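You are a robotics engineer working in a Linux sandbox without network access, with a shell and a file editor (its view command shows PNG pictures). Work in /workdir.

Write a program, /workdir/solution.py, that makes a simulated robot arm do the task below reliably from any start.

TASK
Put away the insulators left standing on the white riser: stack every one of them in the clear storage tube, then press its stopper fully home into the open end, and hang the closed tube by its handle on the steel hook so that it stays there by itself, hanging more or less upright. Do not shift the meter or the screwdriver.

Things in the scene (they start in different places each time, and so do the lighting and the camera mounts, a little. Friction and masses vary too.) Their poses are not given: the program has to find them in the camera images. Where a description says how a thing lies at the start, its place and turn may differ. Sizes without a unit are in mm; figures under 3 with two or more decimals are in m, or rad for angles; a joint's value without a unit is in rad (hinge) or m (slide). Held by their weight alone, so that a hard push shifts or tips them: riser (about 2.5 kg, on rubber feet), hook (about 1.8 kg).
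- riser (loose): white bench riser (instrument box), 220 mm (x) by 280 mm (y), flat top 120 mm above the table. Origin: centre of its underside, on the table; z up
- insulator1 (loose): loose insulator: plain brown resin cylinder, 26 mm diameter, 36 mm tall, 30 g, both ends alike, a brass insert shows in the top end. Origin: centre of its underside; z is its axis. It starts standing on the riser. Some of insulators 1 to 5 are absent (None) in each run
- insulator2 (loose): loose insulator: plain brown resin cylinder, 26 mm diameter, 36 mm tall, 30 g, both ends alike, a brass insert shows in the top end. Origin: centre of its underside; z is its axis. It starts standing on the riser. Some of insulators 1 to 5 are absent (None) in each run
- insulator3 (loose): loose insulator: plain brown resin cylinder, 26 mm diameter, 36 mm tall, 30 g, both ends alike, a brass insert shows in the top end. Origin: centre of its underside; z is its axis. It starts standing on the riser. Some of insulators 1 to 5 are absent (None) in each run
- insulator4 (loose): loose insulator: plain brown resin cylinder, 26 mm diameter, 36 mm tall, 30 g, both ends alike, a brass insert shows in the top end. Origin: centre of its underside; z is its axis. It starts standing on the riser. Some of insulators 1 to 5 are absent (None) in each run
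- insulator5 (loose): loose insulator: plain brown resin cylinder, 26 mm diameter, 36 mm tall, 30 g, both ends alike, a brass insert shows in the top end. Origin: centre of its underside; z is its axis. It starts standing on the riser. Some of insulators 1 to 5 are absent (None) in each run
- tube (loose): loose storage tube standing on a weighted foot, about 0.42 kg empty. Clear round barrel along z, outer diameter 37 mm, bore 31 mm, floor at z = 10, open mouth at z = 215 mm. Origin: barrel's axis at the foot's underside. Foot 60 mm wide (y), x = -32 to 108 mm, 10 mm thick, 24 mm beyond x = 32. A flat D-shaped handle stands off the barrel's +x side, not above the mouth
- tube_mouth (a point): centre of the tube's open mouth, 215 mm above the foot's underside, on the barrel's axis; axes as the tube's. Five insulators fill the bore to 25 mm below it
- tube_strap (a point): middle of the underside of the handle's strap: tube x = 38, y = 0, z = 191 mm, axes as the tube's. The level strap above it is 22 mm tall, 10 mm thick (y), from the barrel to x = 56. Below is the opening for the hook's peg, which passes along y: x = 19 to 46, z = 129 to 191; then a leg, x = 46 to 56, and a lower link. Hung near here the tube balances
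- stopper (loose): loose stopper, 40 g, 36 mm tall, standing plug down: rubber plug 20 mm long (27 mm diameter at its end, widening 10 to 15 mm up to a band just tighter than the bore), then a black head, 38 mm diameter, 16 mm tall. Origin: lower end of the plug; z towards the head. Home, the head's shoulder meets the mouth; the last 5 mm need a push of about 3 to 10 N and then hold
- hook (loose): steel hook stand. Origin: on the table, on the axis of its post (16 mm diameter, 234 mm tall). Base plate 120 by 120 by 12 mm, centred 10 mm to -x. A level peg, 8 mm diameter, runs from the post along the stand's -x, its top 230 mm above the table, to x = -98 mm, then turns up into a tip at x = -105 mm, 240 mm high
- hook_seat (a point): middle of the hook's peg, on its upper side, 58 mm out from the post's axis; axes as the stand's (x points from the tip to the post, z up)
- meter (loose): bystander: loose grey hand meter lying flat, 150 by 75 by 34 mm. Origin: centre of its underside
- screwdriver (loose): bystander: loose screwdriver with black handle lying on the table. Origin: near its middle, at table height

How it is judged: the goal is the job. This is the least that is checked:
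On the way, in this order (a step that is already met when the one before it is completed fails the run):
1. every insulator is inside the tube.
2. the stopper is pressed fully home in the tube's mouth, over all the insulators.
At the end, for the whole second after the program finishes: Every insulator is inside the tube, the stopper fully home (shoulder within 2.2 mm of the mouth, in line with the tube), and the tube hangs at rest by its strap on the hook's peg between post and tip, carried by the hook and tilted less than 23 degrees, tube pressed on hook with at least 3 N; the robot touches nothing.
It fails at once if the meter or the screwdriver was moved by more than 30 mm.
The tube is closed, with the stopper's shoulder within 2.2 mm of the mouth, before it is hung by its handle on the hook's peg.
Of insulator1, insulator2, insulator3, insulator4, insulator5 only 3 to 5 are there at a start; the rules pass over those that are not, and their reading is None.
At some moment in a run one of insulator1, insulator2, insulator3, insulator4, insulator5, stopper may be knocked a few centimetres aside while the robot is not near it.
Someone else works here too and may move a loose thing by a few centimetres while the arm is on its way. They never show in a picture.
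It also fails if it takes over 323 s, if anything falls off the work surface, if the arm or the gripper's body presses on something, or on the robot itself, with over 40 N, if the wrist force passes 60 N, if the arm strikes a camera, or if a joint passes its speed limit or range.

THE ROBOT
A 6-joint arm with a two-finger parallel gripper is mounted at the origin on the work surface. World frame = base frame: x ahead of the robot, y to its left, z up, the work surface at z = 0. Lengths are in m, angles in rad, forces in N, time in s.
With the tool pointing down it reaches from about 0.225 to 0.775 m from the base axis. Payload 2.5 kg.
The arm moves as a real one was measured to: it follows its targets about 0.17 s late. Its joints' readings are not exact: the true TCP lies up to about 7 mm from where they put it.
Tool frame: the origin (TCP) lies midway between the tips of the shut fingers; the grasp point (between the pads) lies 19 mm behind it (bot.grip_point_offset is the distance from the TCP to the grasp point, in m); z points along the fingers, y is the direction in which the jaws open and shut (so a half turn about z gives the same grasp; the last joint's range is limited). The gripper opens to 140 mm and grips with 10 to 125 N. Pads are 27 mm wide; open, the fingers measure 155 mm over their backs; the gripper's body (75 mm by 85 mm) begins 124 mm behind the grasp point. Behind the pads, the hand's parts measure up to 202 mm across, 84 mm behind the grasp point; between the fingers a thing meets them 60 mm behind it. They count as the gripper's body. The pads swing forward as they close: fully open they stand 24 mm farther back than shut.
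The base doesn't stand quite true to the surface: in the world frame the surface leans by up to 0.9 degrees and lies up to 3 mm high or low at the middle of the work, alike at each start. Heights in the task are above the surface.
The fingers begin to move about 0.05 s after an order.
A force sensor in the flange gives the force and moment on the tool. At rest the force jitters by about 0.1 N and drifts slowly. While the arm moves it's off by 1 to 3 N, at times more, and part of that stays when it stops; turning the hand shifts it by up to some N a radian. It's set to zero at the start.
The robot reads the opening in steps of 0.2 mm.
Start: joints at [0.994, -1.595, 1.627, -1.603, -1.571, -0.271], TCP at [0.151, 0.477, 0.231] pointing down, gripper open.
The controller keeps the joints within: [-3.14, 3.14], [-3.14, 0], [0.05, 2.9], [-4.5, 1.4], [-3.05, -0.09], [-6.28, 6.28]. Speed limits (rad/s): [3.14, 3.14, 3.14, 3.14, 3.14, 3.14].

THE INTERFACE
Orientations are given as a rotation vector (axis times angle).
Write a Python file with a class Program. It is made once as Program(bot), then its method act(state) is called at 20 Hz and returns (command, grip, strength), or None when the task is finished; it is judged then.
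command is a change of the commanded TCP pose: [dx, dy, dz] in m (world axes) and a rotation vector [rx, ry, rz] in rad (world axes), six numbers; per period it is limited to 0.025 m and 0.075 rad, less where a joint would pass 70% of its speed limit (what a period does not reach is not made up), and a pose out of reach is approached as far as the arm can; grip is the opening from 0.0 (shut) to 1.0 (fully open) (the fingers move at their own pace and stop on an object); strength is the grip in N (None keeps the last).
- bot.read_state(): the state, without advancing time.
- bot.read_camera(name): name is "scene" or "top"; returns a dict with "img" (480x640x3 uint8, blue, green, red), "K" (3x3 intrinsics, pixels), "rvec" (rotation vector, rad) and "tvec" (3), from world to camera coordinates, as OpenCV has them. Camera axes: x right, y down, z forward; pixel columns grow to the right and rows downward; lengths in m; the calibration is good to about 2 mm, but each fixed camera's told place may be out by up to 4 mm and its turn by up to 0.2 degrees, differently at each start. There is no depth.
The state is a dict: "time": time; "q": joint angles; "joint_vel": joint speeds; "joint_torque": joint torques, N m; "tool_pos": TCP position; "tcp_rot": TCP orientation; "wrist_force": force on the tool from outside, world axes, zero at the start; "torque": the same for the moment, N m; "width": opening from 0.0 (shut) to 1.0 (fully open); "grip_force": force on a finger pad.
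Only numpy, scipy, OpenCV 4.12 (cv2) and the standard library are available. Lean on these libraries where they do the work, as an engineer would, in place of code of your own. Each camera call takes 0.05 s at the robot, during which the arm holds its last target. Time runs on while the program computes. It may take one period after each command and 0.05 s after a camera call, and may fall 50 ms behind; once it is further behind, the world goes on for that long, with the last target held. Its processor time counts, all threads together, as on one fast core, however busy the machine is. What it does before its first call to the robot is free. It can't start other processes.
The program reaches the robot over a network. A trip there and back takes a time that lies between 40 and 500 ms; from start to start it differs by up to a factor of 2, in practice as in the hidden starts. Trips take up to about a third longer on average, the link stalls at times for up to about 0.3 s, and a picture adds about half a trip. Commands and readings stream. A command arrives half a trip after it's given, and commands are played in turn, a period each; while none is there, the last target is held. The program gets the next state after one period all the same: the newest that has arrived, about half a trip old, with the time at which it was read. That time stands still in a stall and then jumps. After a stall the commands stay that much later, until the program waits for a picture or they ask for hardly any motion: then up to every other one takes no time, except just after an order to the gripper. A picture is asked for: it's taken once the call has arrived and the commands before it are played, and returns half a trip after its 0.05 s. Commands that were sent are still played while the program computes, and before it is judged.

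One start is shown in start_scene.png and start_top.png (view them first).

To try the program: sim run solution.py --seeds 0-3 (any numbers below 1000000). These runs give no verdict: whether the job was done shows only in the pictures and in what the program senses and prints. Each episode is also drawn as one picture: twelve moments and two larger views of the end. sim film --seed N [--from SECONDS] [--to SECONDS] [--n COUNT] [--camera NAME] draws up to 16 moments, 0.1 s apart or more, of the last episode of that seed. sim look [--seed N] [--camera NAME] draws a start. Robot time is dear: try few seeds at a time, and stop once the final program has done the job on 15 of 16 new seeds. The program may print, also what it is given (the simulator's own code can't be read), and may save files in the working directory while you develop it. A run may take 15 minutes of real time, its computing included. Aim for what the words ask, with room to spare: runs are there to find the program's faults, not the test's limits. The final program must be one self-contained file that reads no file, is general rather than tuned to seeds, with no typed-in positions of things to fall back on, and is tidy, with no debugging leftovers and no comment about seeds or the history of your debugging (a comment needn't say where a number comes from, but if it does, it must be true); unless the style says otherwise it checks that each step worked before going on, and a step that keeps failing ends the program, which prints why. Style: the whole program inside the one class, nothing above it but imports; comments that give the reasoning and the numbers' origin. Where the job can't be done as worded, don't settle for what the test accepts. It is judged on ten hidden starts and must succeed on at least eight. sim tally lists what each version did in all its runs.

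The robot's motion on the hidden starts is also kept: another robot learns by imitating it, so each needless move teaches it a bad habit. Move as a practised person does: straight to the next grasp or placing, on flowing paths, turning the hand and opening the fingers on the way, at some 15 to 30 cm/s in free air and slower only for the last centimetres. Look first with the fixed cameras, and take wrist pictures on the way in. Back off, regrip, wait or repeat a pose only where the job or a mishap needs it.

View /workdir/start_scene.png

View /workdir/start_top.png

```bash
cd /workdir; ls -la; sim --help; sim run --help; sim film --help; sim look --help; nproc; python3 -c "import scipy,numpy,cv2;print(scipy.__version__,numpy.__version__,cv2.__version__)"; python3 -c "import matplotlib"
```

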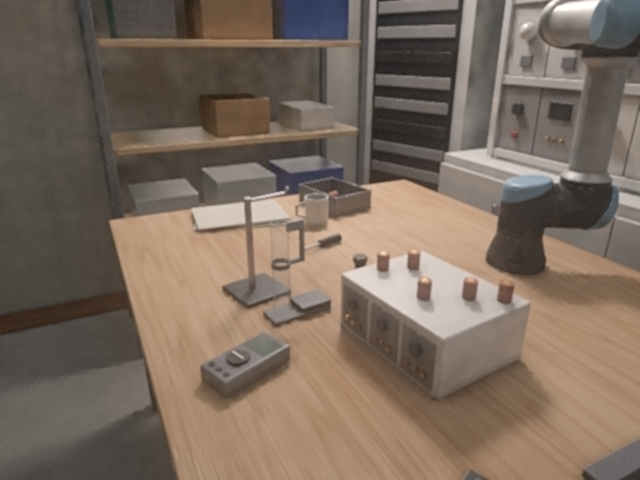

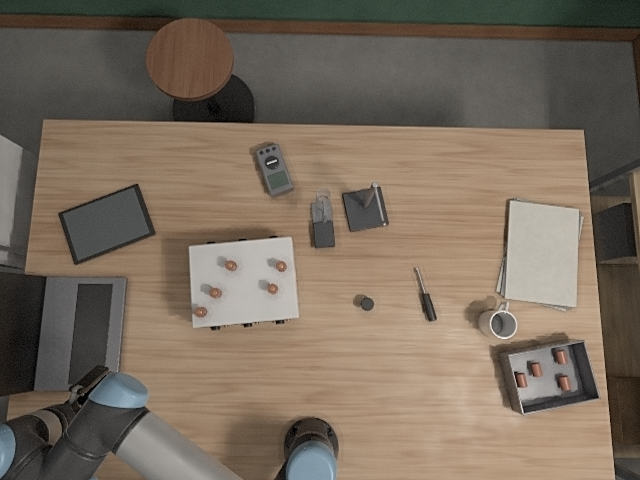

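```text
total 780
drwxr-xr-x  3 agent agent   4096 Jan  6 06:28 .
drwxr-xr-x 23 root  root    4096 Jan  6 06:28 ..
drwxr-xr-x  2 agent agent   4096 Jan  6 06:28 pics
-rw-r--r--  1 agent agent 376130 Jan  1  1970 start_scene.png
-rw-r--r--  1 agent agent 405969 Jan  1  1970 start_top.png
usage: sim [-h] {run,look,film,tally} ...

positional arguments:
  {run,look,film,tally}

options:
  -h, --help            show this help message and exit
usage: sim run [-h] [--seeds SEEDS] [--film] program

positional arguments:
  program

options:
  -h, --help     show this help message and exit
  --seeds SEEDS
  --film
usage: sim film [-h] [--seed SEED] [--from START] [--to STOP] [--n N]
                [--camera CAMERA]

options:
  -h, --help       show this help message and exit
  --seed SEED
  --from START
  --to STOP
  --n N
  --camera CAMERA
usage: sim look [-h] [--seed SEED] [--camera CAMERA]

options:
  -h, --help       show this help message and exit
  --seed SEED
  --camera CAMERA
4
1.16.1 2.3.5 4.12.0
Traceback (most recent call last):
  File "<string>", line 1, in <module>
    import matplotlib
ModuleNotFoundError: No module named 'matplotlib'
```

```bash
cd /workdir; for s in 1 2 3; do sim look --seed $s; done; ls pics; cat > probe.py <<'E'
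import numpy as np, cv2, pickle, time, os
class Program:
    def __init__(s,bot):
        s.bot=bot
        print([a for a in dir(bot) if not a.startswith('_')], bot.grip_point_offset)
        st=bot.read_state(); print(st)
        d={n:bot.read_camera(n) for n in('scene','top')}
        d['st']=st
        print(bot.read_state()['time'])
        for n in('scene','top'): print(n,{k:v for k,v in d[n].items() if k!='img'})
        os.makedirs('d',exist_ok=True)
        k=len(os.listdir('d'))
        pickle.dump(d,open('d/%03d.pkl'%k,'wb'))
    def act(s,st):
        return None
E
sim run probe.py --seeds 0-1; ls d pics
```

```text
picture: /workdir/pics/look_1.png
picture: /workdir/pics/look_2.png
picture: /workdir/pics/look_3.png
look_1.png
look_2.png
look_3.png
seed 0: ran (1.76 s)
  peaks (forces smoothed over 0.04 s; joint_speed as a share of its limit): {'wrist_N': 0.02, 'joint_speed': 0.0}
  printed:
    ['MotionError', 'grip_point_offset', 'read_camera', 'read_state'] 0.0188
    {'time': 0.0, 'q': array([ 0.993696, -1.5945  ,  1.627212, -1.6035  , -1.5708  , -0.27132 ]), 'joint_vel': array([ 0.00094014, -0.00065055, -0.00188087, -0.00058621, -0.00161017,
            0.00031812]), 'joint_torque': array([ 4.95480148e-02, -2.23948902e+01, -2.36996125e+01, -2.65461582e+00,
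            1.41328746e-02,  8.73232005e-03]), 'tool_pos': array([0.15052407, 0.47680901, 0.23119296]), 'tcp_rot': array([ 2.53383822e+00,  1.85720979e+00, -1.01967596e-05]), 'wrist_force': array([0., 0., 0.]), 'torque': array([-5.09248747e-05, -7.16529256e-04,  4.33435999e-04]), 'grip_force': 0.0, 'width': 1.0003499999999999}
    0.4
    scene {'K': array([[482.06713447,   0.        , 321.60521475],
           [  0.        , 482.06713447, 241.68849297],
           [  0.        ,   0.        ,   1.        ]]), 'rvec': array([ 0.56496409,  2.38533869, -1.53189856]), 'tvec': array([0.49871428, 0.02027338, 1.31871935])}
    top {'K': array([[439.20943211,   0.        , 319.35452939],
           [  0.        , 439.20943211, 241.19842566],
           [  0.        ,   0.        ,   1.        ]]), 'rvec': array([ 2.12443534, -2.13444563,  0.21335163]), 'tvec': array([-0.00982733,  0.59083781,  1.18543299])}
seed 1: ran (1.72 s)
  peaks (forces smoothed over 0.04 s; joint_speed as a share of its limit): {'wrist_N': 0.02, 'joint_speed': 0.0}
  printed:
    ['MotionError', 'grip_point_offset', 'read_camera', 'read_state'] 0.0188
    {'time': 0.0, 'q': array([ 0.993696, -1.5945  ,  1.6272  , -1.603512, -1.5708  , -0.271296]), 'joint_vel': array([-2.93140827e-04,  2.18821335e-04, -1.61783369e-03,  8.18071719e-05,
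            1.82166025e-03,  1.87423078e-03]), 'joint_torque': array([ 5.42468785e-02, -2.24233042e+01, -2.36888880e+01, -2.65139791e+00,
            3.80772381e-02,  2.02432509e-02]), 'tool_pos': array([0.15052866, 0.47681606, 0.23120006]), 'tcp_rot': array([-2.53386396e+00, -1.85718191e+00, -2.50698402e-05]), 'wrist_force': array([0., 0., 0.]), 'torque': array([0.00830498, 0.00553634, 0.00312941]), 'grip_force': 0.0, 'width': 1.0003499999999999}
    0.3667
    scene {'K': array([[482.06713447,   0.        , 321.60521475],
           [  0.        , 482.06713447, 241.68849297],
           [  0.        ,   0.        ,   1.        ]]), 'rvec': array([ 0.5818689 ,  2.3571495 , -1.54580411]), 'tvec': array([0.48992605, 0.01531266, 1.29420916])}
    top {'K': array([[439.20943211,   0.        , 319.35452939],
           [  0.        , 439.20943211, 241.19842566],
           [  0.        ,   0.        ,   1.        ]]), 'rvec': array([ 2.10278711, -2.14348173,  0.21744243]), 'tvec': array([0.01146135, 0.58986715, 1.2057406 ])}
2 run
d:
000.pkl
001.pkl

pics:
look_1.png
look_2.png
look_3.png
```

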